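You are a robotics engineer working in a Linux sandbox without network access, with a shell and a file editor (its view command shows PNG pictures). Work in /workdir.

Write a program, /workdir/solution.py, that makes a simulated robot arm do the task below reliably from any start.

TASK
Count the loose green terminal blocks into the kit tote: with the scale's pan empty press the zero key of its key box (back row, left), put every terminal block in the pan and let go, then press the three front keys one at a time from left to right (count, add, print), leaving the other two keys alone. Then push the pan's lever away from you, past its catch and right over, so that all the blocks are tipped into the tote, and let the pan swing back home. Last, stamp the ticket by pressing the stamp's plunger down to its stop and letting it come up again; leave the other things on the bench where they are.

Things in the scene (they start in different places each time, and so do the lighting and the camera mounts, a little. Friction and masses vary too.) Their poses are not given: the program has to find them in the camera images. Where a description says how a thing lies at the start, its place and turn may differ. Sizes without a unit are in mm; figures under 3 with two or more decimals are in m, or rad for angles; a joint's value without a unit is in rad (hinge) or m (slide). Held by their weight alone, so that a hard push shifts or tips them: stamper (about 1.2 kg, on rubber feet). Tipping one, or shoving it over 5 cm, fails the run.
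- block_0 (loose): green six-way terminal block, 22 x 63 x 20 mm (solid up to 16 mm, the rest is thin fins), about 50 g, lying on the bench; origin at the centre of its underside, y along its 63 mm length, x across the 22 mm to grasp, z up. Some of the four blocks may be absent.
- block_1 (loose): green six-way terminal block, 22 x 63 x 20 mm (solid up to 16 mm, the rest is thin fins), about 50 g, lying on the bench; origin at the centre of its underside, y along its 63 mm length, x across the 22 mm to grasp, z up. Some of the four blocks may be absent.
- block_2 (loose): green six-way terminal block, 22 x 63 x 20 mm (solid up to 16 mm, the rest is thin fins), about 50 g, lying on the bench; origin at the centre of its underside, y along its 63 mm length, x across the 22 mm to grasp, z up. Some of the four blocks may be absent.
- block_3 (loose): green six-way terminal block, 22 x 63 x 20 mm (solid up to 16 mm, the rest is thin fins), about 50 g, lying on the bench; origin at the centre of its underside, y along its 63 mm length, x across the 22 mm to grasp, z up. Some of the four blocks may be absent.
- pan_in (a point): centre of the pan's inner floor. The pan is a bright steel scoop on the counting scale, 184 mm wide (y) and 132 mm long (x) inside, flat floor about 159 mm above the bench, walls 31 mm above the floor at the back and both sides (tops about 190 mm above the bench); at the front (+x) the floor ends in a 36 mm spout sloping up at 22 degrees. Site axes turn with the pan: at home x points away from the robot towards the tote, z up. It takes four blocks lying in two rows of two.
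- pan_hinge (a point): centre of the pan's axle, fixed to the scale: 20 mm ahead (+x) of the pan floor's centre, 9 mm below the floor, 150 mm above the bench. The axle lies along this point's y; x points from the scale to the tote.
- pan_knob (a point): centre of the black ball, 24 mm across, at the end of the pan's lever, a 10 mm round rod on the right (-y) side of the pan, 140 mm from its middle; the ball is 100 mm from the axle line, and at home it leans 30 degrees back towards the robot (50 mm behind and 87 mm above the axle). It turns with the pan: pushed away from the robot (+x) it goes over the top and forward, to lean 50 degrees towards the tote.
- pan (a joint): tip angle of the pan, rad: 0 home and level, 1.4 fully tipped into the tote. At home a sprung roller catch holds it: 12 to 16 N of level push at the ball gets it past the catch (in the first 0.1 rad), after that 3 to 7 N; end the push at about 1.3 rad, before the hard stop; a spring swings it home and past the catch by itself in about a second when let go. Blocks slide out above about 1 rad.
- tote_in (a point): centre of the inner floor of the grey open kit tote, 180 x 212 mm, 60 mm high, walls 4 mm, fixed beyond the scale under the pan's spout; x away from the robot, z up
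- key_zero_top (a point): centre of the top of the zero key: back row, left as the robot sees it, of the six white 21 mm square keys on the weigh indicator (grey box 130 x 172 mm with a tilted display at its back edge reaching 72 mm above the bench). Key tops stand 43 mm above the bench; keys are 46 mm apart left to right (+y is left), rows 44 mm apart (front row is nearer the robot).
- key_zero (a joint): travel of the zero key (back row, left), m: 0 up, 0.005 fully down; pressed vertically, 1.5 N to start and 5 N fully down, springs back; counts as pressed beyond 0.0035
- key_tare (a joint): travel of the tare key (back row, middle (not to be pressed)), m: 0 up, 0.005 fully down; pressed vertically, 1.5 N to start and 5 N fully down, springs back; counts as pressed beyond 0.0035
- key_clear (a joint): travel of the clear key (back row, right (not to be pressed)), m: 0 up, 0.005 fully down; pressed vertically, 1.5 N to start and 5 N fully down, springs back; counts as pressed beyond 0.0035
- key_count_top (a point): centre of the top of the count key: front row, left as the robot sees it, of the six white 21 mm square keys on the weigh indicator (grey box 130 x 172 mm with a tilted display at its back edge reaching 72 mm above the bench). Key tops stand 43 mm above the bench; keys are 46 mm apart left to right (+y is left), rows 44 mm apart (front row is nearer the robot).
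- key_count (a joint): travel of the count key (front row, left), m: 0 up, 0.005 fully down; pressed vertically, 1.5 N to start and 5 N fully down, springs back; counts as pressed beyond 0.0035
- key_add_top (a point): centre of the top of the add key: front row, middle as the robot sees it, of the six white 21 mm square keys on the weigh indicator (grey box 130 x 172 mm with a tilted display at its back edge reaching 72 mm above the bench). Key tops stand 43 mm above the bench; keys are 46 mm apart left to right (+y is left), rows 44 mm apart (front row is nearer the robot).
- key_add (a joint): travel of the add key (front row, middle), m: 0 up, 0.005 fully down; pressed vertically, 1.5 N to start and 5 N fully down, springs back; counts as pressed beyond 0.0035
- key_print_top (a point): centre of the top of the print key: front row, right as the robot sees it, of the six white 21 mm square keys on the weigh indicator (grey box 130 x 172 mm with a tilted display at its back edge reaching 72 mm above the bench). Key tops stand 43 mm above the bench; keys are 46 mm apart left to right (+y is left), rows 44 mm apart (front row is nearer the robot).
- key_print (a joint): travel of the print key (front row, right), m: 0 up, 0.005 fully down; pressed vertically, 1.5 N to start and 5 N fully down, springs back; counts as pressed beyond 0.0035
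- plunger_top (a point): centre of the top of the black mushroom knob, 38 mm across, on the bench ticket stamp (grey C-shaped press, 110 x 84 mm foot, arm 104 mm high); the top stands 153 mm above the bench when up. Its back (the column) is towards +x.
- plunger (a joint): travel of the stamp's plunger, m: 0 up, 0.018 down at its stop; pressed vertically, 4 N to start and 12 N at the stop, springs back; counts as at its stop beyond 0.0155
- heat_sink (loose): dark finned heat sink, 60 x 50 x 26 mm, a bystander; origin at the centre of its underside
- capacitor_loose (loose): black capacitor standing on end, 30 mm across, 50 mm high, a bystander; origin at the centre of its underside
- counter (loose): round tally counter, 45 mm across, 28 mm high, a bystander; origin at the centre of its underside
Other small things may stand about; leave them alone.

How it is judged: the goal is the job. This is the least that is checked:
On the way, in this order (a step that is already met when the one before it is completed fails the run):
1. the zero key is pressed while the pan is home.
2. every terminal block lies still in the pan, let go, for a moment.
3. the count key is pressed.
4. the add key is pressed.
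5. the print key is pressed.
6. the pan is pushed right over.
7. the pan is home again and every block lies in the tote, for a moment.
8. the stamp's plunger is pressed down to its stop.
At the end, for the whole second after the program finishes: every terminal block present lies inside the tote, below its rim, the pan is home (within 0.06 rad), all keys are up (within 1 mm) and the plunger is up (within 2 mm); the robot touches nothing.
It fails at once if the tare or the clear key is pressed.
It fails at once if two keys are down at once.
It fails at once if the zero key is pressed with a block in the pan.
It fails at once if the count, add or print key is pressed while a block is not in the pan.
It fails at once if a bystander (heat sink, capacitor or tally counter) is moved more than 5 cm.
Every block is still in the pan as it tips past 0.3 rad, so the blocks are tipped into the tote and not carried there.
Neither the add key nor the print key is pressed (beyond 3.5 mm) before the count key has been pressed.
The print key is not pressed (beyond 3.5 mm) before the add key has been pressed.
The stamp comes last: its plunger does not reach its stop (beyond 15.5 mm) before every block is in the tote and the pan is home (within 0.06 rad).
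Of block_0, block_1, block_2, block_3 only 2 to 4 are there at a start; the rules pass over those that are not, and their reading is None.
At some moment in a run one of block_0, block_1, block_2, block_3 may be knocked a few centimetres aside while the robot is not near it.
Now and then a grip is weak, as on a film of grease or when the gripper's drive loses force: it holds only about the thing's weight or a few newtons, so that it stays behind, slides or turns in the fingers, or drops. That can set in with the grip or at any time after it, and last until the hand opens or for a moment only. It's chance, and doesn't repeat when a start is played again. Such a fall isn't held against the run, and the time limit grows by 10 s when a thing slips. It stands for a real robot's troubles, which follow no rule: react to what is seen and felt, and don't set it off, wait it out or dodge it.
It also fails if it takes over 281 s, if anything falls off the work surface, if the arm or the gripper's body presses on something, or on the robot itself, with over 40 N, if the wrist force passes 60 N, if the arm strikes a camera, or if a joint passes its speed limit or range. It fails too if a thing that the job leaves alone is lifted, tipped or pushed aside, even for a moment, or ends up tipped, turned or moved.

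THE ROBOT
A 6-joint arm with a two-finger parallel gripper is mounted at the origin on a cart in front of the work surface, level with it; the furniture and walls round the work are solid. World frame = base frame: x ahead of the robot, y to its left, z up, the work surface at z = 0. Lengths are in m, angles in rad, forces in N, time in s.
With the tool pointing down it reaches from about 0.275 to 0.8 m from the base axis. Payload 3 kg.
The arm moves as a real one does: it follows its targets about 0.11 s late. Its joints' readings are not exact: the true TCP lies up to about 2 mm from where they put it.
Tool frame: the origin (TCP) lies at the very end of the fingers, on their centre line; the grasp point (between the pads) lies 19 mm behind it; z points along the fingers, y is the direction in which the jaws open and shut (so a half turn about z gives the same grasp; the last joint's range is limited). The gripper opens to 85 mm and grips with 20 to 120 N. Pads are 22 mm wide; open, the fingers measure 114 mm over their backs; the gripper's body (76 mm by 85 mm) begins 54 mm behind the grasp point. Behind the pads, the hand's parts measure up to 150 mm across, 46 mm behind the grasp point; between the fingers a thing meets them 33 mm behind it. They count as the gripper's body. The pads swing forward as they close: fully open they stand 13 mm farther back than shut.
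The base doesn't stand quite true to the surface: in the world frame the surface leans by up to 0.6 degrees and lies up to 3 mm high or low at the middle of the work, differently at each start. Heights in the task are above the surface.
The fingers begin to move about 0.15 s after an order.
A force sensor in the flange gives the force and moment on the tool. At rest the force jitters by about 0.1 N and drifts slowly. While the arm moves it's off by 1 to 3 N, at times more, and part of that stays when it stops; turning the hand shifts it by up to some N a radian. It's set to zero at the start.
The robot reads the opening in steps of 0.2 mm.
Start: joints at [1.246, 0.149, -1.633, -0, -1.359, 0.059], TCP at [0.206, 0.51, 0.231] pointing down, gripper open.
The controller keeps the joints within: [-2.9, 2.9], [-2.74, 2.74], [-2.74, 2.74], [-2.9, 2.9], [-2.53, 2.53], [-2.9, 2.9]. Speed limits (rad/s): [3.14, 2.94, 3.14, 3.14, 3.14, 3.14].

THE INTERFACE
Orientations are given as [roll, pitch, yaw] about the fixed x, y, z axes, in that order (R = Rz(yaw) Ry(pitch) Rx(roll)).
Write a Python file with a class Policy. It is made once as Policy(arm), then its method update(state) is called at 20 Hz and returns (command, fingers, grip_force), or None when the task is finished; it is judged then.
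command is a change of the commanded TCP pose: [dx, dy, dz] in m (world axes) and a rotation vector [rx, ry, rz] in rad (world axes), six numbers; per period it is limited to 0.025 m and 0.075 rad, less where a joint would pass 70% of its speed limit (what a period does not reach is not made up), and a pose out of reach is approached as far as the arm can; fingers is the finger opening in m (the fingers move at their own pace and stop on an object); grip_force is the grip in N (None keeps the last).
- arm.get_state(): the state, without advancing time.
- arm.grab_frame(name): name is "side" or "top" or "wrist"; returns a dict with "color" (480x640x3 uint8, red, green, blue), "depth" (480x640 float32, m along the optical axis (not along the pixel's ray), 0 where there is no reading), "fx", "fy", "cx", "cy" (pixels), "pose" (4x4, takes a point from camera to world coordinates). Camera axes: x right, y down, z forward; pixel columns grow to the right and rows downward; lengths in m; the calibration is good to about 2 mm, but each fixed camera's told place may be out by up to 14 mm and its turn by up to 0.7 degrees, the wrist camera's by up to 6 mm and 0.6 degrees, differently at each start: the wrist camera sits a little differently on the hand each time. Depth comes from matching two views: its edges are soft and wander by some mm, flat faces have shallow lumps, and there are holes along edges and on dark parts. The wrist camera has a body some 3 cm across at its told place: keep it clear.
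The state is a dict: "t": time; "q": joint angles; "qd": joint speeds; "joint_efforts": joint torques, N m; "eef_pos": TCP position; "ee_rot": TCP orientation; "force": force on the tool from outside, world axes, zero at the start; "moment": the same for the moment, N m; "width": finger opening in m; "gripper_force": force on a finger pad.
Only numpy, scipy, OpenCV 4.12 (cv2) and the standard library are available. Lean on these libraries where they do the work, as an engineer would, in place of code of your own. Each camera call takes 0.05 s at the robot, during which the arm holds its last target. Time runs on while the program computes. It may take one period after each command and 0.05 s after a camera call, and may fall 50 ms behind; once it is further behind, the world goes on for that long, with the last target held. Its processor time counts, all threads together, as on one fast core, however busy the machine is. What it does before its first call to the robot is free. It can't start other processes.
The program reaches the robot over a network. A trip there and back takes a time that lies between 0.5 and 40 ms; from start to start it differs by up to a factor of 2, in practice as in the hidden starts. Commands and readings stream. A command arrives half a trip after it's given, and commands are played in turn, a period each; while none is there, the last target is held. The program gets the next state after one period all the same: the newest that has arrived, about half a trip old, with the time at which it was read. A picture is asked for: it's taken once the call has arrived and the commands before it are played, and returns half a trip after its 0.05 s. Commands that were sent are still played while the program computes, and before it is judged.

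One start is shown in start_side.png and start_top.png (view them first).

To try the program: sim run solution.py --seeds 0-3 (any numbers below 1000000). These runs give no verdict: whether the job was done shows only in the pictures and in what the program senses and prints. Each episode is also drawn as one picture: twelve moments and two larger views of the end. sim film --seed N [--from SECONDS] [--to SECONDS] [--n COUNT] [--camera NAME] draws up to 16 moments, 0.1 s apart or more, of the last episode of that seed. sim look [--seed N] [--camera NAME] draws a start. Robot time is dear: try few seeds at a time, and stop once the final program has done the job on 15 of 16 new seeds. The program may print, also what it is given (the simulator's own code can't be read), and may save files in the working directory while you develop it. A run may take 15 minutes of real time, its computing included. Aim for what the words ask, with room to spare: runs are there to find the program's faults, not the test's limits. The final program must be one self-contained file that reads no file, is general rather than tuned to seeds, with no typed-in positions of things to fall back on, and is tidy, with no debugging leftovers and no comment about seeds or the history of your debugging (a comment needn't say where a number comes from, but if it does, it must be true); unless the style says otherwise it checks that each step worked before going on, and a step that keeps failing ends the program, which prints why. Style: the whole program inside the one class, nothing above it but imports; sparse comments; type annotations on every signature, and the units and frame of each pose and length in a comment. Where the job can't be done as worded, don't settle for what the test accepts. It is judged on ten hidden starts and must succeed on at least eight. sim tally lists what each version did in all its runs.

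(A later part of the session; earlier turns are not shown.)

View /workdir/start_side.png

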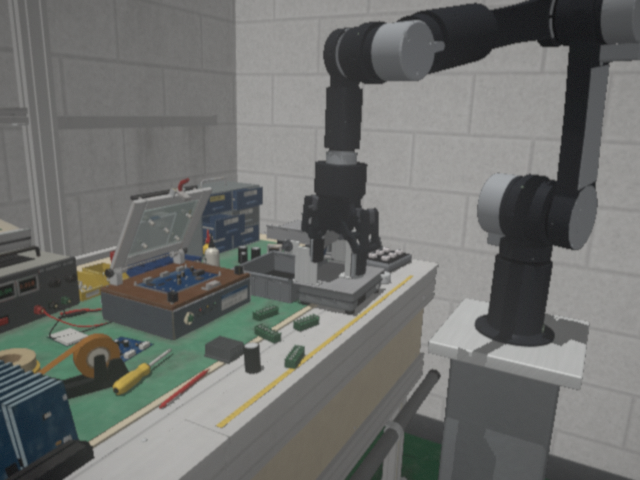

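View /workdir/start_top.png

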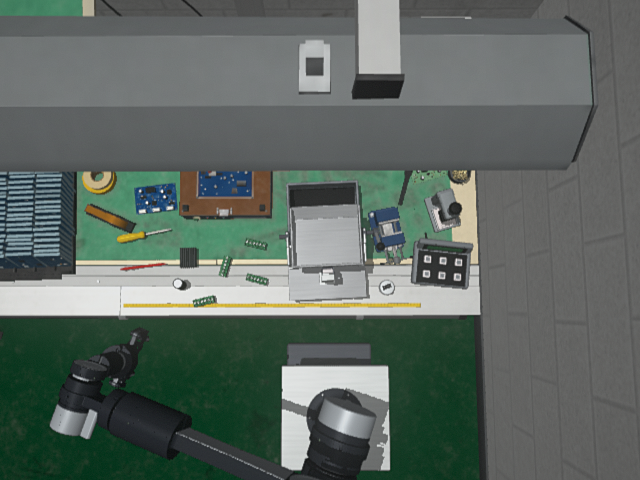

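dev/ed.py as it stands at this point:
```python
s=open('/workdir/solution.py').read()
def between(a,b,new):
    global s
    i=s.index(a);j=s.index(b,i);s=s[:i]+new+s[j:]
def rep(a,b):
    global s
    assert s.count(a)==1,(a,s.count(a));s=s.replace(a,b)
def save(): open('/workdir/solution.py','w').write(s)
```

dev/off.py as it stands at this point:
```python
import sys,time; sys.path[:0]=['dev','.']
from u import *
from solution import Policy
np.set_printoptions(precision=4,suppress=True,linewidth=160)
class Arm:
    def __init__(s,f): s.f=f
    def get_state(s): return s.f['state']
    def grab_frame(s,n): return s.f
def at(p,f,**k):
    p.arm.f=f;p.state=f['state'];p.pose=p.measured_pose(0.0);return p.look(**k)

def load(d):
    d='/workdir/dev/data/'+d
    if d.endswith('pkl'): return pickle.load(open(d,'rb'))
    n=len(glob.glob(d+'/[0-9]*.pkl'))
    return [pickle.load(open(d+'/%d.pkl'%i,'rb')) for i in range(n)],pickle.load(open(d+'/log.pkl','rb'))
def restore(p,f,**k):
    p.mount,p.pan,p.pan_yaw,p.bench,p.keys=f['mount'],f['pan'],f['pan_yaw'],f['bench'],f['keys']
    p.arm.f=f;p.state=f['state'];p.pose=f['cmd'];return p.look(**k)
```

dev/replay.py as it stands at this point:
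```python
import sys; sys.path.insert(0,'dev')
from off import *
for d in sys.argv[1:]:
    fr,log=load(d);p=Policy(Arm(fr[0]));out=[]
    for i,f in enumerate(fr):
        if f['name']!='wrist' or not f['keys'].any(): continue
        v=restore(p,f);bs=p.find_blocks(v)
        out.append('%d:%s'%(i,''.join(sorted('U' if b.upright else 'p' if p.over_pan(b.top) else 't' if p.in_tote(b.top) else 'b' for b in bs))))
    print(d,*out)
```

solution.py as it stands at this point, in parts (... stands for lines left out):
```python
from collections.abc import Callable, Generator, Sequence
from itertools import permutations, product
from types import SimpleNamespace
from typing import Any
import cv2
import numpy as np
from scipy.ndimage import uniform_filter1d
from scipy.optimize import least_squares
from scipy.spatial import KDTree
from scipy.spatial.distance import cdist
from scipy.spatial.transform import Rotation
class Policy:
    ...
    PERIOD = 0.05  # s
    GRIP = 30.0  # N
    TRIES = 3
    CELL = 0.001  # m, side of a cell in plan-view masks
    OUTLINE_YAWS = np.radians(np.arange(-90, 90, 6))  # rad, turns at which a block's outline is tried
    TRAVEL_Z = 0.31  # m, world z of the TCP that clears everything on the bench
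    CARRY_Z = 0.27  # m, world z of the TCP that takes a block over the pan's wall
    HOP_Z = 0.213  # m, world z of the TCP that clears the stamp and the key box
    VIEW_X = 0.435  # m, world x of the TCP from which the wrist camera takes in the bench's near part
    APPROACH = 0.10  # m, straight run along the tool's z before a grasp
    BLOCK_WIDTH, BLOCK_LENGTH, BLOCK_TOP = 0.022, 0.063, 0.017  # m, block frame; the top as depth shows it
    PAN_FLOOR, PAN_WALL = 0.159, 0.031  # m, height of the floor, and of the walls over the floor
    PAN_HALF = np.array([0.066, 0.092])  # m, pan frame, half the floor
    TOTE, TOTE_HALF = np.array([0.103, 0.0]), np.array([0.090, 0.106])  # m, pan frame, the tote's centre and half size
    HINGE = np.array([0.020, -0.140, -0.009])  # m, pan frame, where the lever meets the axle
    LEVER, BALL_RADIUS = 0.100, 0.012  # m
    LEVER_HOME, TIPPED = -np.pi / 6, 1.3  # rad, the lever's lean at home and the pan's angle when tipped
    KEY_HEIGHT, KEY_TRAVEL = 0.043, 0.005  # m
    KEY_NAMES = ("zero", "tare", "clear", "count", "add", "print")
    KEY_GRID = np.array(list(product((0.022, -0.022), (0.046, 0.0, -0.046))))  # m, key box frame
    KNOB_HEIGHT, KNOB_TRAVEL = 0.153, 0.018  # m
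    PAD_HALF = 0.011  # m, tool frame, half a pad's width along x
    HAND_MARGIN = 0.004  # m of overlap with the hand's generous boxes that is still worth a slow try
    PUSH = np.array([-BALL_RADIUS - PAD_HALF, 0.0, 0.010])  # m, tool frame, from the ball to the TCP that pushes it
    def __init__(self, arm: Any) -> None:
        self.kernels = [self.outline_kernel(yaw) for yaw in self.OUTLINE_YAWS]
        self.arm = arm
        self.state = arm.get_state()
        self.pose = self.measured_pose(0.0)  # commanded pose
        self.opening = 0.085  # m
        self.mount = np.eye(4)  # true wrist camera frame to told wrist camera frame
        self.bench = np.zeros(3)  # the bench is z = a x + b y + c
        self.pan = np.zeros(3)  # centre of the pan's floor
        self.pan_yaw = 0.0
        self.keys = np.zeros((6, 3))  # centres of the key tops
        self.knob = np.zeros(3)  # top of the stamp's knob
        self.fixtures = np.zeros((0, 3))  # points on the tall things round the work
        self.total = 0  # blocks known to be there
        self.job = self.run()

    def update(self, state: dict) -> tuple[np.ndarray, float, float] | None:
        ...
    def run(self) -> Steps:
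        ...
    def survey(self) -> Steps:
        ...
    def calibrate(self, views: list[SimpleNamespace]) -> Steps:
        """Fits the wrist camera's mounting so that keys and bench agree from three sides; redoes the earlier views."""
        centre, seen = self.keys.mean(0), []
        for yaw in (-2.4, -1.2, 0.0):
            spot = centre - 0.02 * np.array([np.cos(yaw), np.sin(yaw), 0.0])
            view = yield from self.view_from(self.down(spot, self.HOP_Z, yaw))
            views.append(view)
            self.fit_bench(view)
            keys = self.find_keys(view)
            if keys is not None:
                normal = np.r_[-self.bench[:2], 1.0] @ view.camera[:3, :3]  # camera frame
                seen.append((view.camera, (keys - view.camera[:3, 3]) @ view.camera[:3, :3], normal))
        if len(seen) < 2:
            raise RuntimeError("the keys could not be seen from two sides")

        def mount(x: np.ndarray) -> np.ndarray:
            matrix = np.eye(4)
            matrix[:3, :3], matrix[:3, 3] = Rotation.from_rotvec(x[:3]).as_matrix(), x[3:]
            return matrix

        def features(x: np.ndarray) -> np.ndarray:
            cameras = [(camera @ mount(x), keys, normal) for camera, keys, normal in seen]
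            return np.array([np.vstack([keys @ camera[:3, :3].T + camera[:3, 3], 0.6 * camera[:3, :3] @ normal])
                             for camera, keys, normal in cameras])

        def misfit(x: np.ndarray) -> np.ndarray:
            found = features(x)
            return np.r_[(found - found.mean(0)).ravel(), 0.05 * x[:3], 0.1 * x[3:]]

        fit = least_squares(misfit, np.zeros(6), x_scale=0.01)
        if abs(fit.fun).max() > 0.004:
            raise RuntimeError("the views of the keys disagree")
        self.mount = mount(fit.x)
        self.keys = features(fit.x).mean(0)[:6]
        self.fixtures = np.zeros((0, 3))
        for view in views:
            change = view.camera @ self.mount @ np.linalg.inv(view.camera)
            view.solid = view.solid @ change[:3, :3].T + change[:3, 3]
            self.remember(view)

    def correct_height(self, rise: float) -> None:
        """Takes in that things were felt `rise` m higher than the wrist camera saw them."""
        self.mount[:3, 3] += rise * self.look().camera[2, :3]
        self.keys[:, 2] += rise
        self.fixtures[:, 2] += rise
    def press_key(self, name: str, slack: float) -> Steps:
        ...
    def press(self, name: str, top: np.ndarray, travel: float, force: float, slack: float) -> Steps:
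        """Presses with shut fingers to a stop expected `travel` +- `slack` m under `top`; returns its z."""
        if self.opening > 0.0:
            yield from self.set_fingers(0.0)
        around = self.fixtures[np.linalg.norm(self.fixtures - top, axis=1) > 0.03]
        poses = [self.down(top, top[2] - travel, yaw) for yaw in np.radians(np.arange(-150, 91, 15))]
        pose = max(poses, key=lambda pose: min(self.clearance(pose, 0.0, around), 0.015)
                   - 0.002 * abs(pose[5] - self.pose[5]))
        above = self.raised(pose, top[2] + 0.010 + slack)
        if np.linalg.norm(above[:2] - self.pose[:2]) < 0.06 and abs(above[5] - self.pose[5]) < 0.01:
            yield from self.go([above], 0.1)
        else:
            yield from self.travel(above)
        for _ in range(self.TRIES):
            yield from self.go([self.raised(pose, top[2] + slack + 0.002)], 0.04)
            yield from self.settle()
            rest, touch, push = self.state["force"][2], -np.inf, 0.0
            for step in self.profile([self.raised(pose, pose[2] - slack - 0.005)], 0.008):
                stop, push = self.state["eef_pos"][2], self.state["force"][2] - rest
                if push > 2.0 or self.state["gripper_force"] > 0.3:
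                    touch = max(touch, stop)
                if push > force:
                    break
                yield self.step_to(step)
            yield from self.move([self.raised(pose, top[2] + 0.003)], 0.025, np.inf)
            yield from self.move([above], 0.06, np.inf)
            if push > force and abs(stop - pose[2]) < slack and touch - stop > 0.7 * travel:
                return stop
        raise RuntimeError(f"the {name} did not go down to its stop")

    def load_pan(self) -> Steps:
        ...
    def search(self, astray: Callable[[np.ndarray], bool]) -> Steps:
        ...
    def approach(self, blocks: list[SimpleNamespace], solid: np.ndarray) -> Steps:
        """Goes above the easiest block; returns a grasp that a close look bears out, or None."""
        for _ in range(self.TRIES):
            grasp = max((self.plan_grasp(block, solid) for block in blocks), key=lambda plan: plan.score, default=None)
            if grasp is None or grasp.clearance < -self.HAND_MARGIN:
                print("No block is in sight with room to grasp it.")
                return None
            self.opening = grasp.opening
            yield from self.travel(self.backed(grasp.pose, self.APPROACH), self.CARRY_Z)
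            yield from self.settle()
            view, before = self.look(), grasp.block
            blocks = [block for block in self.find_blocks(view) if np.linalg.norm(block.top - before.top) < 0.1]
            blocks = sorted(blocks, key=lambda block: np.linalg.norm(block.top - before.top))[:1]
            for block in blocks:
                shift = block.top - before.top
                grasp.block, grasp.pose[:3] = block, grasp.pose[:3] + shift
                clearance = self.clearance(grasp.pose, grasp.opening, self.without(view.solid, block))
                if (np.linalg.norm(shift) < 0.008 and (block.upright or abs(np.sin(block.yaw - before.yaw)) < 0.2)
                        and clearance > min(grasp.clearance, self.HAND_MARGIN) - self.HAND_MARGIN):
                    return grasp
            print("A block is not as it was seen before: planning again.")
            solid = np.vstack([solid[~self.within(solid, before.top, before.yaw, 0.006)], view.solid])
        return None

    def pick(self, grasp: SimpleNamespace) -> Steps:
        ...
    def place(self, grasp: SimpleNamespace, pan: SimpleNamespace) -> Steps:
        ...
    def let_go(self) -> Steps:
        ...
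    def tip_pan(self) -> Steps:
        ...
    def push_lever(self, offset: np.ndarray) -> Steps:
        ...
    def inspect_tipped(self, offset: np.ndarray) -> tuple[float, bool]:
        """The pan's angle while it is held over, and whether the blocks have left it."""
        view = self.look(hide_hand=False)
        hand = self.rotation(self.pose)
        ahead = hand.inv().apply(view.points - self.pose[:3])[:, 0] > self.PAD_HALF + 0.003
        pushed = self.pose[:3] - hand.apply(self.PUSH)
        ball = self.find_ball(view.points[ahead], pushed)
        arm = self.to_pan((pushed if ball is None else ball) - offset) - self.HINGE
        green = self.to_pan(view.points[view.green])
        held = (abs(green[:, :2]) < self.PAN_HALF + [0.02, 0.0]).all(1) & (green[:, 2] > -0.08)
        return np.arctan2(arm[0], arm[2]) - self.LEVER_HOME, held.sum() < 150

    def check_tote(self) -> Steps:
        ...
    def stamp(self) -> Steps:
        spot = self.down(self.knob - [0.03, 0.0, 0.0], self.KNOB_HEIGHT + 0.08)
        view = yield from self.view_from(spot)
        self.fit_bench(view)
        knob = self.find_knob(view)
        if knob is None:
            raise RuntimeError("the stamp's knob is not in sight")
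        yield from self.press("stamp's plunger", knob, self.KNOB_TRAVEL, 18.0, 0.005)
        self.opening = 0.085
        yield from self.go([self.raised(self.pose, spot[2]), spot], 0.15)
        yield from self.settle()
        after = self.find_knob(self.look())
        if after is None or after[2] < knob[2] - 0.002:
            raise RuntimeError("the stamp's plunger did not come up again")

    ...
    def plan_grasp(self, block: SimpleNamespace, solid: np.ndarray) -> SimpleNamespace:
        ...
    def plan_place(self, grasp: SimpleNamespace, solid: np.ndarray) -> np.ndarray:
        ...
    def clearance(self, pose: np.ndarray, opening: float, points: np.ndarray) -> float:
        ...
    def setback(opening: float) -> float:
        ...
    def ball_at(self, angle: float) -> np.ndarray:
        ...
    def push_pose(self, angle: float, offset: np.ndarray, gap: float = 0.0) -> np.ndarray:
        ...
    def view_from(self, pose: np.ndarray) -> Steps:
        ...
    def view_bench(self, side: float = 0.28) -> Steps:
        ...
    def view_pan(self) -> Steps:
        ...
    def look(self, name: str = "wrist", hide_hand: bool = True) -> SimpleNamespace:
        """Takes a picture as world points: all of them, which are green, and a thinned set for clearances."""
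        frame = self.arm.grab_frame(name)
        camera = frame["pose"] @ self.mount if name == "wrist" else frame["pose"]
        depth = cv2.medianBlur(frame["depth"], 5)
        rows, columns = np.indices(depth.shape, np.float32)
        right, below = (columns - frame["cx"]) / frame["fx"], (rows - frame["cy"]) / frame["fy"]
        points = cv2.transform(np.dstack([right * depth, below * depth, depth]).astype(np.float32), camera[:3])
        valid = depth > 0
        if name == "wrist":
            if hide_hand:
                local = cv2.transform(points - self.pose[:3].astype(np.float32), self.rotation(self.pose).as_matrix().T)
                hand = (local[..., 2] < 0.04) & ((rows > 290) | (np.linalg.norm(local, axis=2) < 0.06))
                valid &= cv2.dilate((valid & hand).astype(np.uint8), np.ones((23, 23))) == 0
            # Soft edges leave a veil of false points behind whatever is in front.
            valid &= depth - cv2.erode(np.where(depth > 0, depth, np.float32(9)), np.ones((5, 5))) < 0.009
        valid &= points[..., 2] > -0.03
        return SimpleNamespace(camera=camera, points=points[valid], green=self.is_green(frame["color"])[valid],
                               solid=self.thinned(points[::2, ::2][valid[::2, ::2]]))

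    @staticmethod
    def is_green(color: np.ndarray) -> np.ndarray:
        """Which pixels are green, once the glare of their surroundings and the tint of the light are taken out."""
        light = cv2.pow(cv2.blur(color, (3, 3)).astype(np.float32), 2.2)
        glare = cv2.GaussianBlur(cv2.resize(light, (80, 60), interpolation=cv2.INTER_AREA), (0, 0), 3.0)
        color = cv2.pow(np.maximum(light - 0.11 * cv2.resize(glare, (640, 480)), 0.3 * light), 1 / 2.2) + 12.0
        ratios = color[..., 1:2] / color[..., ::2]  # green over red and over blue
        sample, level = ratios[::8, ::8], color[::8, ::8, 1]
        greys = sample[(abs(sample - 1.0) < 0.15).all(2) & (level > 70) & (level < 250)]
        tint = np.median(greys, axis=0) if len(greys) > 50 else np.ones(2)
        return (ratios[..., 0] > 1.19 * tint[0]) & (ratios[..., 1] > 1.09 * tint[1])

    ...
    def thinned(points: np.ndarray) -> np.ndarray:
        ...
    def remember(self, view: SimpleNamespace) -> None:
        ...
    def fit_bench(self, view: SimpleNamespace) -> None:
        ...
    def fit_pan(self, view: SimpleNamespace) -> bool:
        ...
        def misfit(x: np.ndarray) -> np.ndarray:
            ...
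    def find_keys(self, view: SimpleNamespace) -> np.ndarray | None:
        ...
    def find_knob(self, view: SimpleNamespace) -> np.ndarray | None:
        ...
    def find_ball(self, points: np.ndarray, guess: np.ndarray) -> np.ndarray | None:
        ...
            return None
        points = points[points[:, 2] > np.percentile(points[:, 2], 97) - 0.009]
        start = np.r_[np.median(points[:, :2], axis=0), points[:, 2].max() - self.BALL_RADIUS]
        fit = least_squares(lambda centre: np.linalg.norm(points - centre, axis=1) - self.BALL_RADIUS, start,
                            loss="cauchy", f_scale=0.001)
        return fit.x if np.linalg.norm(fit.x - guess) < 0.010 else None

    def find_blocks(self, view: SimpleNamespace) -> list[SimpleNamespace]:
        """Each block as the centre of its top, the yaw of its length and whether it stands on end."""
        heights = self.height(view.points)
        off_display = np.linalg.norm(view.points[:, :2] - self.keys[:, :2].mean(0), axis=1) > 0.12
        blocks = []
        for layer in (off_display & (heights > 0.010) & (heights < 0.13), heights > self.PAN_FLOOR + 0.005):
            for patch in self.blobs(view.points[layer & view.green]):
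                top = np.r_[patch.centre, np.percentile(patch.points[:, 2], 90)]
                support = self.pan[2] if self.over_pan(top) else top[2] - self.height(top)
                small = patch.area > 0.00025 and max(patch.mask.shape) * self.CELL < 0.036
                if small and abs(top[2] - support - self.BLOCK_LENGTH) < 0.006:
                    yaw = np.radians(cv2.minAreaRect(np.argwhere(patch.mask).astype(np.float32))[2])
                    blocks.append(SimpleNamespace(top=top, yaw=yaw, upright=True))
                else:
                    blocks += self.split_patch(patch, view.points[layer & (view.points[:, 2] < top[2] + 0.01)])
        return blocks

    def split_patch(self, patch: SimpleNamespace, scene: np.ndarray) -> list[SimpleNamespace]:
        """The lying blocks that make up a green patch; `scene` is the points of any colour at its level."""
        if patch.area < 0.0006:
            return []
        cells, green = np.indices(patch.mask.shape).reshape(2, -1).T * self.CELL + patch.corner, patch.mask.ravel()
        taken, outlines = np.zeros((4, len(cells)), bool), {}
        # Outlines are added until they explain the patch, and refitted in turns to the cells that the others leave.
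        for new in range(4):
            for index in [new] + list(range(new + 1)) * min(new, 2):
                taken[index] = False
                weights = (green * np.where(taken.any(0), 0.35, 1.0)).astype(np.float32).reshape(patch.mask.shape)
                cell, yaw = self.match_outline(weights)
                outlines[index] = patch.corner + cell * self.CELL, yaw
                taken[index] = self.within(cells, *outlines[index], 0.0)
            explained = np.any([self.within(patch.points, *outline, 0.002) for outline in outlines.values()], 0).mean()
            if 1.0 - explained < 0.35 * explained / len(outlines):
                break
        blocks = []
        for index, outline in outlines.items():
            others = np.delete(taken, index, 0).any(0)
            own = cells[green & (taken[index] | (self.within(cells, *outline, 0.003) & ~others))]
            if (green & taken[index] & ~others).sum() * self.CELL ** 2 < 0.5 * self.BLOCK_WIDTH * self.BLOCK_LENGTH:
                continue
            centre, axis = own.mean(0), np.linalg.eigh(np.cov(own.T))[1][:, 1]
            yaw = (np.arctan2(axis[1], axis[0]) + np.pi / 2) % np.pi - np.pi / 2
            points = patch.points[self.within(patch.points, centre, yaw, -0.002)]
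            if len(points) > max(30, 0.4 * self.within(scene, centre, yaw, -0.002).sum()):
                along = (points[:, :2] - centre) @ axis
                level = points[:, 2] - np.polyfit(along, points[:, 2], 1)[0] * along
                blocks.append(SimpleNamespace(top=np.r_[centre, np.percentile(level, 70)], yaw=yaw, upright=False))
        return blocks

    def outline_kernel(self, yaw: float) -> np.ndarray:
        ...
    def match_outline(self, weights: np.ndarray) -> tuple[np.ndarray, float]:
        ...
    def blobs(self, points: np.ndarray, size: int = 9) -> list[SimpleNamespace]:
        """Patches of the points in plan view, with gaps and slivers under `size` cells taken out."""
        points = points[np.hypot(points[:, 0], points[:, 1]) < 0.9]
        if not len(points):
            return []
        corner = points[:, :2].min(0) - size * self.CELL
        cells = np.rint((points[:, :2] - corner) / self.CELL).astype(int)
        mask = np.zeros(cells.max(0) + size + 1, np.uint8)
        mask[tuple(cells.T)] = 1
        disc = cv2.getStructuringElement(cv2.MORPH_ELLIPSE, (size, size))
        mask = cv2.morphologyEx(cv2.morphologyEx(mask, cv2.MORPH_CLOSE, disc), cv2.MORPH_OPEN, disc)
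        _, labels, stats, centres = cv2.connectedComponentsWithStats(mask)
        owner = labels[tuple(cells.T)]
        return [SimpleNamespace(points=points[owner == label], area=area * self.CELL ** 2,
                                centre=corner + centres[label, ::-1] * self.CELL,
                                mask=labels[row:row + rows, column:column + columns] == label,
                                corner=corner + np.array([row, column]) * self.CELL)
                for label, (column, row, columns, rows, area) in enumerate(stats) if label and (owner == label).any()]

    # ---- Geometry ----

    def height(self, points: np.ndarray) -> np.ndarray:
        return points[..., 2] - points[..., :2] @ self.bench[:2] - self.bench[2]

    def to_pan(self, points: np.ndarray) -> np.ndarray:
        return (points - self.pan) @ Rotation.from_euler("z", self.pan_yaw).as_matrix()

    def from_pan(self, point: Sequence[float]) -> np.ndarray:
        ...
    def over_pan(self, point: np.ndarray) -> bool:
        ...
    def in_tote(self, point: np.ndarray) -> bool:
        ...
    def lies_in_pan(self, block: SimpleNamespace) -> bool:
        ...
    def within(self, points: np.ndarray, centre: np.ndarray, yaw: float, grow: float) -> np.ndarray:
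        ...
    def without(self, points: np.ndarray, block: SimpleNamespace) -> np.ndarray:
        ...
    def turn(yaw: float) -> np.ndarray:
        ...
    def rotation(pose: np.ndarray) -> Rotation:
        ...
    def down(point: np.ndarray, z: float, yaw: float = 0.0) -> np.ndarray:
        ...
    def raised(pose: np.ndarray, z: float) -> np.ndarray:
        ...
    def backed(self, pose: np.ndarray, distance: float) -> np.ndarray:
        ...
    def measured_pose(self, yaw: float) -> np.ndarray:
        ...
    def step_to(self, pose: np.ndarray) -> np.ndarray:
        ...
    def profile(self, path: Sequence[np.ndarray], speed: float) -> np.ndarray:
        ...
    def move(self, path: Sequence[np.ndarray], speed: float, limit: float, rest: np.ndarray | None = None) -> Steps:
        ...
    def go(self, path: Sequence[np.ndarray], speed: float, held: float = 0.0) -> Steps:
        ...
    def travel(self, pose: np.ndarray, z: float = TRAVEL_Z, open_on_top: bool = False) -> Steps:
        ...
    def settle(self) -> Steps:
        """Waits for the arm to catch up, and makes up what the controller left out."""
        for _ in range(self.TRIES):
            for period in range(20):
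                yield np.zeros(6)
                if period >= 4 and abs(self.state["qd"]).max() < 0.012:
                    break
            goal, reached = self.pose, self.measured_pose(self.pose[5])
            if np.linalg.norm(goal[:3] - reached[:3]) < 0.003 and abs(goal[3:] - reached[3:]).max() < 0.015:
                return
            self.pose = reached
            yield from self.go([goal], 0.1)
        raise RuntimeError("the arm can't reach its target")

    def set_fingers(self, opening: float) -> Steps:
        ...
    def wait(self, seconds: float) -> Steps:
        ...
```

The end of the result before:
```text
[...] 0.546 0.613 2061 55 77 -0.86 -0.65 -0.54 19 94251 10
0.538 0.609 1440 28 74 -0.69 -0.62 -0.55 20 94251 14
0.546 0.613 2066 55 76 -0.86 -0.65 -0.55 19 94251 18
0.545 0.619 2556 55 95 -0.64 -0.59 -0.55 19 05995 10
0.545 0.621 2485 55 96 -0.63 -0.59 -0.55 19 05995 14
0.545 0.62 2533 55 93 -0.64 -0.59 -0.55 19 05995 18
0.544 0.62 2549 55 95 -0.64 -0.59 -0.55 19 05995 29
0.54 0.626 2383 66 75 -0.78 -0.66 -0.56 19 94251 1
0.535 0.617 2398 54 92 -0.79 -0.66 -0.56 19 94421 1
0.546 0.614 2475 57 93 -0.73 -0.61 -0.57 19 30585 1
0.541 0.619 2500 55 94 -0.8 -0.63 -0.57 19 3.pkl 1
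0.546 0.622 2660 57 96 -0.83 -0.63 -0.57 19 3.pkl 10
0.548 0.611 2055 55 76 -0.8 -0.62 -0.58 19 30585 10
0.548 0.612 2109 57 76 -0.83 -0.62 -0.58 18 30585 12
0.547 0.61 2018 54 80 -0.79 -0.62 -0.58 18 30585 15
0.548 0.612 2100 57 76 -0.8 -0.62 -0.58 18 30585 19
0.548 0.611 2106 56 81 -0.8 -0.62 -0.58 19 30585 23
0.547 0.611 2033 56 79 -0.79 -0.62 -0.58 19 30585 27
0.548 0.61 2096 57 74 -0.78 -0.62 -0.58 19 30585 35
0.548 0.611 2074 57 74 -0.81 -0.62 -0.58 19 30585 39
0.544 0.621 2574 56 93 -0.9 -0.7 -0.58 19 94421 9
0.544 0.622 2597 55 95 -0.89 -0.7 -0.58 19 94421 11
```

```bash
cd /workdir; cp solution.py dev/v2.py; python3 - <<'E'
import sys; sys.path.insert(0,'dev')
from ed import *
rep('''all of them, which are green, and a thinned set for clearances."""''','''all of them, how green each is, and a thinned set for clearances."""''')
rep('''green=self.is_green(frame["color"])[valid]''','''green=self.greenness(frame["color"])[valid]''')
rep('''    def is_green(color: np.ndarray) -> np.ndarray:
        """Which pixels are green, once the glare of their surroundings and the tint of the light are taken out."""''','''    def greenness(color: np.ndarray) -> np.ndarray:
        """0 for grey and over 1 for plainly green, once glare and the tint of the light are taken out."""''')
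rep("return (ratios[..., 0] > 1.19 * tint[0]) & (ratios[..., 1] > 1.09 * tint[1])","return np.minimum((ratios[..., 0] / tint[0] - 1.0) / 0.19, (ratios[..., 1] / tint[1] - 1.0) / 0.09)")
rep("view.points[view.green])","view.points[view.green > 1.0])")
rep('''        blocks = []
        for layer in (off''','''        green, blocks = self.block_points(view), []
        for layer in (off''')
rep("view.points[layer & view.green]","view.points[layer & green]")
rep('''    def find_blocks(''','''    def find_heat_sink(self, view: SimpleNamespace) -> np.ndarray:
        """Points on the heat sink, which is as high as a block and can pick up green glare from the mat."""
        low = abs(self.height(view.points) - 0.020) < 0.010
        for patch in self.blobs(view.points[low], 7):
            width, length = self.sides(patch)
            dull = np.median(view.green[low][patch.owns]) < 1.0
            if 0.047 < width < 0.058 and 0.056 < length < 0.070 and patch.area > 0.0025 and dull:
                return self.thinned(patch.points)
        return np.zeros((0, 3))

    def block_points(self, view: SimpleNamespace) -> np.ndarray:
        """Which points may be on blocks: plain green ones, and faintly green patches as high as a lying block."""
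        heights, local = self.height(view.points), self.to_pan(view.points)
        allowed = heights > 0.010
        low = allowed & (heights < 0.035)
        allowed[low] = KDTree(self.heat_sink[:, :2]).query(view.points[low, :2], distance_upper_bound=0.004)[0] > 1.0
        green = allowed & (view.green > 1.0)
        in_pan = (abs(local[:, :2]) < self.PAN_HALF - 0.004).all(1)
        for level in (allowed & (abs(heights - 0.021) < 0.009), in_pan & (abs(local[:, 2] - 0.021) < 0.009)):
            for patch in self.blobs(view.points[level], 7):
                own = np.flatnonzero(level)[patch.owns]
                lone = (abs(self.sides(patch) - [self.BLOCK_WIDTH, self.BLOCK_LENGTH]) < 0.007).all()
                green[own] |= np.median(view.green[own]) > (0.05 if lone else 0.3)
        return green

    def find_blocks(''')
rep('''        return [SimpleNamespace(points=points[owner == label], area=area * self.CELL ** 2,
''','''        return [SimpleNamespace(owns=owner == label, points=points[owner == label], area=area * self.CELL ** 2,
''')
rep('''        points = points[np.hypot(points[:, 0], points[:, 1]) < 0.9]
        if not len(points):''','''        if not len(points):''')
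rep('''        valid &= points[..., 2] > -0.03
''','''        valid &= (points[..., 2] > -0.03) & (np.hypot(points[..., 0], points[..., 1]) < 0.9)
''')
rep('''    # ---- Geometry ----
''','''    def sides(self, patch: SimpleNamespace) -> np.ndarray:
        """The short and the long side in m of the least rectangle round a patch."""
        return np.sort(cv2.minAreaRect(np.argwhere(patch.mask).astype(np.float32))[1]) * self.CELL

    # ---- Geometry ----
''')
rep('''        self.total = 0 ''','''        self.heat_sink = np.zeros((0, 3))  # points on it
        self.total = 0 ''')
rep('''        self.fit_bench(view)
        view.blocks = [block for block in self.find_blocks(view) if not self.over_pan(block.top)]
''','''        self.fit_bench(view)
        if not len(self.heat_sink):
            self.heat_sink = self.find_heat_sink(view)
        view.blocks = [block for block in self.find_blocks(view) if not self.over_pan(block.top)]
''')
rep('''        for view in views:
            change = view.camera @ self.mount @ np.linalg.inv(view.camera)
            view.solid = view.solid @ change[:3, :3].T + change[:3, 3]
            self.remember(view)
''','''        for view in views:
            view.solid = self.recalibrated(view.solid, view.camera)
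            self.remember(view)
        self.heat_sink = self.recalibrated(self.heat_sink, views[0].camera)

    def recalibrated(self, points: np.ndarray, camera: np.ndarray) -> np.ndarray:
        """Points worked out from the told `camera` pose, moved to where the fitted mounting puts them."""
        change = camera @ self.mount @ np.linalg.inv(camera)
        return points @ change[:3, :3].T + change[:3, 3]
''')
rep('''        """Waits for the arm to catch up, and makes up what the controller left out."""''','''        """Waits for the arm to catch up, and makes up any shortfall too large to be the joints' play."""''')
rep("< 0.003 and abs(goal[3:] - reached[3:]).max() < 0.015:","< 0.006 and abs(goal[3:] - reached[3:]).max() < 0.025:")
save()
E
cat > dev/replay.py <<'E'
import sys,os; sys.path.insert(0,'dev')
from off import *
for d in sys.argv[1:] or sorted(x for x in os.listdir('dev/data') if x[0]=='r'):
    fr,log=load(d);p=Policy(Arm(fr[0]));out=[];T=0
    v=restore(p,fr[1]);p.fit_bench(v);hs=p.find_heat_sink(v);n0=len(p.find_blocks(v));p.mount=fr[-1]['mount'];p.heat_sink=p.recalibrated(hs,v.camera)
    for i,f in enumerate(fr):
        if f['name']!='wrist' or not f['keys'].any() or i<9: continue
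        v=restore(p,f);t=time.time();bs=p.find_blocks(v);T=max(T,time.time()-t)
        out.append('%d:%s'%(i,''.join(sorted('U' if b.upright else 'p' if p.over_pan(b.top) else 't' if p.in_tote(b.top) else 'b' for b in bs))))
    print(d[-9:],'hs',len(hs),'n0',n0,'T%.1f'%T,*out)
E
awk 'length>120{print FILENAME": "FNR": "length}' solution.py; python3 dev/replay.py
```

```text
404203965 hs 421 n0 4 T2.2 9: 10:bbbb 11:bb 12:bbbb 13:bbb 14:bbbb 15:bbb 16:bbb 17:bbb 18:bb 19:bb 20:pp 21:ppp 22:b 23:b 24:ppp 25:pppp 26: 27:pppp 28:pppp 29:ttt 30:ttt 31:ttt 32:tttt 33: 34:tttt 35: 36:ttt 37: 38: 39: 40:
404460599 hs 529 n0 4 T0.8 9:bbb 10:bbbb 11:bbb 12:bbbb 13:bbbb 14:bbbb 15:bbb 16:bbb 17:b 18:bb 19:bb 20:pp 21:bppp 22:b 23:b 24:ppp 25:pppp 26: 27:pppp 28:pppp 29:ttt 30:tt 31:tttt 32: 33:
911330585 hs 512 n0 2 T0.3 9:b 10:bb 11:bb 12:Ub 13:b 14:U 15:U 16:U 17: 18:p 19: 20:p 21:p 22:pt 23: 24:p 25:p 26:pt 27: 28:p 29:p 30:pt 31: 32:p 33:p 34:pt 35: 36:p 37:p 38:pt 39: 40:p 41:p 42:pt
144794251 hs 518 n0 2 T0.6 9: 10:bb 11:b 12: 13:p 14:bp 15:b 16:p 17:pp 18:pp 19:pp 20:pp 21:t 22:tt 23:tt 24: 25:
144794421 hs 543 n0 2 T0.3 9:bb 10:bb 11:bb 12:bb 13: 14:p 15:b 16:b 17:p 18:pp 19: 20:pp 21:pp 22:t 23:tt 24:tt 25: 26:
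144794828 hs 512 n0 4 T1.8 9: 10:bbbb 11:b 12: 13:bbbp 14:bbbp 15:bbb 16:p 17:bbpp 18:bbpp 19:b 20:pp 21:bppp 22:bpp 23:b 24:ppp 25:pppp 26:pp 27:pppp 28:pppp 29:tt 30:tttt 31:tttt 32: 33:
144825955 hs 538 n0 4 T0.7 9: 10:bbbb 11:bbb 12: 13:bbp 14:bbbp 15:b 16:b 17:bpp 18:bbp 19:b 20:p 21:ppp 22:bp 23:b 24:pp 25:pppp 26:p 27:pppp 28:pppp 29:tttt 30:ttt 31:tttt 32: 33:
425282979 hs 537 n0 2 T0.6 9:bb 10:bb 11:bb 12:bb 13:bb 14: 15:bp 16:b 17:b 18:p 19:pp 20: 21:pp 22:pp 23:t 24:tt 25:tt 26: 27:
896404780 hs 561 n0 2 T0.3 9:b 10:bb 11:b 12:b 13:p 14:b 15:b
896405995 hs 483 n0 3 T0.7 9:bb 10:bbb 11:bb 12:bb 13:bb 14:bbb 15:bb 16:bb 17:bb 18:bbb 19:bb 20:bb 21:bb 22:bbb 23:bb 24:bb 25:bbb 26:bbb 27: 28:bp 29:bb 30:bp 31:bp 32:bb 33:bb 34:bb
00755.pkl hs 488 n0 2 T0.6 9:bb 10:bb 11: 12:bp 13:b 14:b 15:p 16:pp 17: 18:pp 19:pp 20: 21:tt 22:tt 23: 24:
19773.pkl hs 552 n0 2 T0.6 9: 10:bb 11:bb 12: 13:p 14:b 15:b 16: 17:pp 18: 19:pp 20:pp 21:t 22:tt 23:tt 24: 25:
02933.pkl hs 483 n0 3 T0.9 9:bb 10:bbb 11:bb 12: 13:bp 14:bb 15:bb 16: 17:pp 18:b 19:b 20: 21:ppp 22: 23:ppp 24:ppp 25:tt 26:ttt 27:ttt 28: 29:
```

```bash
cd /workdir; python3 - <<'E'
import sys; sys.path.insert(0,'dev')
from ed import *
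rep('''        for _ in range(self.TRIES):
            for period in range(20):''','''        for play in (0.004, 0.006, 0.008):  # m
            for period in range(20):''')
rep("< 0.006 and abs(goal[3:] - reached[3:]).max() < 0.025:","< play and abs(goal[3:] - reached[3:]).max() < 5 * play:")
save()
t=open('dev/replay.py').read().replace("p=Policy(Arm(fr[0]));","p=Policy(Arm(fr[0]));[f.update(color=haze(f['color'])) for f in fr];").replace("for d in sys","""def haze(c):
    L=(c.astype(np.float32)/255)**2.2;B=cv2.resize(cv2.GaussianBlur(cv2.resize(L,(160,120),interpolation=cv2.INTER_AREA),(0,0),6),(640,480))
    return ((0.55*L+0.45*B)**(1/2.2)*255).astype(np.uint8)
for d in sys""")
open('dev/replay2.py','w').write(t)
E
python3 dev/replay2.py
```

```text
404203965 hs 421 n0 5 T0.8 9: 10:bbbb 11:bb 12:bbbb 13:bbb 14:bbbb 15:bbb 16:bbb 17:bbb 18:bb 19:bb 20:pp 21:ppp 22:b 23:b 24:ppp 25:pppp 26: 27:pppp 28:pppp 29:ttt 30:ttt 31:ttt 32:tttt 33: 34:tttt 35: 36:ttt 37: 38: 39: 40:
404460599 hs 529 n0 6 T0.9 9:bbb 10:bbbb 11:bbb 12:bbbb 13:bbbb 14:bbbb 15:bbb 16:bbb 17:b 18:bb 19:bb 20:pp 21:bppp 22:b 23:b 24:ppp 25:pppp 26: 27:pppp 28:pppp 29:ttt 30:tt 31:tttt 32: 33:
911330585 hs 512 n0 2 T0.5 9:b 10:bb 11:bb 12:b 13:b 14: 15: 16: 17: 18:p 19: 20:p 21:p 22:pt 23: 24:p 25:p 26:pt 27: 28:p 29:p 30:pt 31: 32:p 33:p 34:pt 35: 36:p 37:p 38:pt 39: 40:p 41:p 42:pt
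144794251 hs 518 n0 2 T0.7 9: 10:bb 11:b 12: 13:p 14:bp 15:b 16:p 17:pp 18:pp 19:pp 20:pp 21:t 22:tt 23:tt 24: 25:
144794421 hs 543 n0 4 T0.3 9:bb 10:bb 11:bb 12:bb 13: 14:p 15:b 16:b 17:p 18:pp 19: 20:pp 21:pp 22:t 23:tt 24:tt 25: 26:
144794828 hs 512 n0 6 T1.8 9: 10:bbbb 11:b 12: 13:bbbp 14:bbbp 15:bbb 16:p 17:bbpp 18:bbpp 19:b 20:pp 21:bppp 22:bpp 23:b 24:ppp 25:pppp 26:pp 27:pppp 28:pppp 29:tt 30:tttt 31:tttt 32: 33:
144825955 hs 538 n0 4 T0.7 9: 10:bbbb 11:bbb 12: 13:bbp 14:bbbp 15:b 16:b 17:bpp 18:bbp 19:b 20:p 21:ppp 22:bp 23:b 24:pp 25:pppp 26:p 27:pppp 28:pppp 29:tttt 30:ttt 31:tttt 32: 33:
425282979 hs 537 n0 2 T0.6 9: 10:bb 11:bb 12:bb 13:bb 14: 15:bp 16:b 17:b 18:p 19:pp 20: 21:pp 22:pp 23:t 24:tt 25:tt 26: 27:
896404780 hs 561 n0 2 T0.2 9:b 10:bb 11:b 12: 13:p 14:b 15:b
896405995 hs 483 n0 3 T0.7 9:bb 10:bbb 11:bb 12:bb 13:bb 14:bbb 15:bb 16:bb 17:bb 18:bbb 19:bb 20:bb 21:bb 22:bbb 23:bb 24:bb 25:bbb 26:bbb 27: 28:bp 29:bb 30:bp 31:bp 32:bb 33:bb 34:bb
00755.pkl hs 488 n0 4 T0.5 9:bb 10:bb 11: 12:bp 13:b 14:b 15:p 16:pp 17: 18:pp 19:pp 20: 21:tt 22:tt 23: 24:
19773.pkl hs 552 n0 2 T0.5 9: 10:bb 11:bb 12: 13:p 14:b 15:b 16: 17:pp 18: 19:pp 20:pp 21:t 22:tt 23:tt 24: 25:
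02933.pkl hs 483 n0 3 T0.6 9:b 10:bbb 11:bb 12: 13:p 14:bb 15:bb 16: 17:pp 18:b 19:b 20: 21:ppp 22: 23:ppp 24:ppp 25:tt 26:ttt 27:ttt 28: 29:
```

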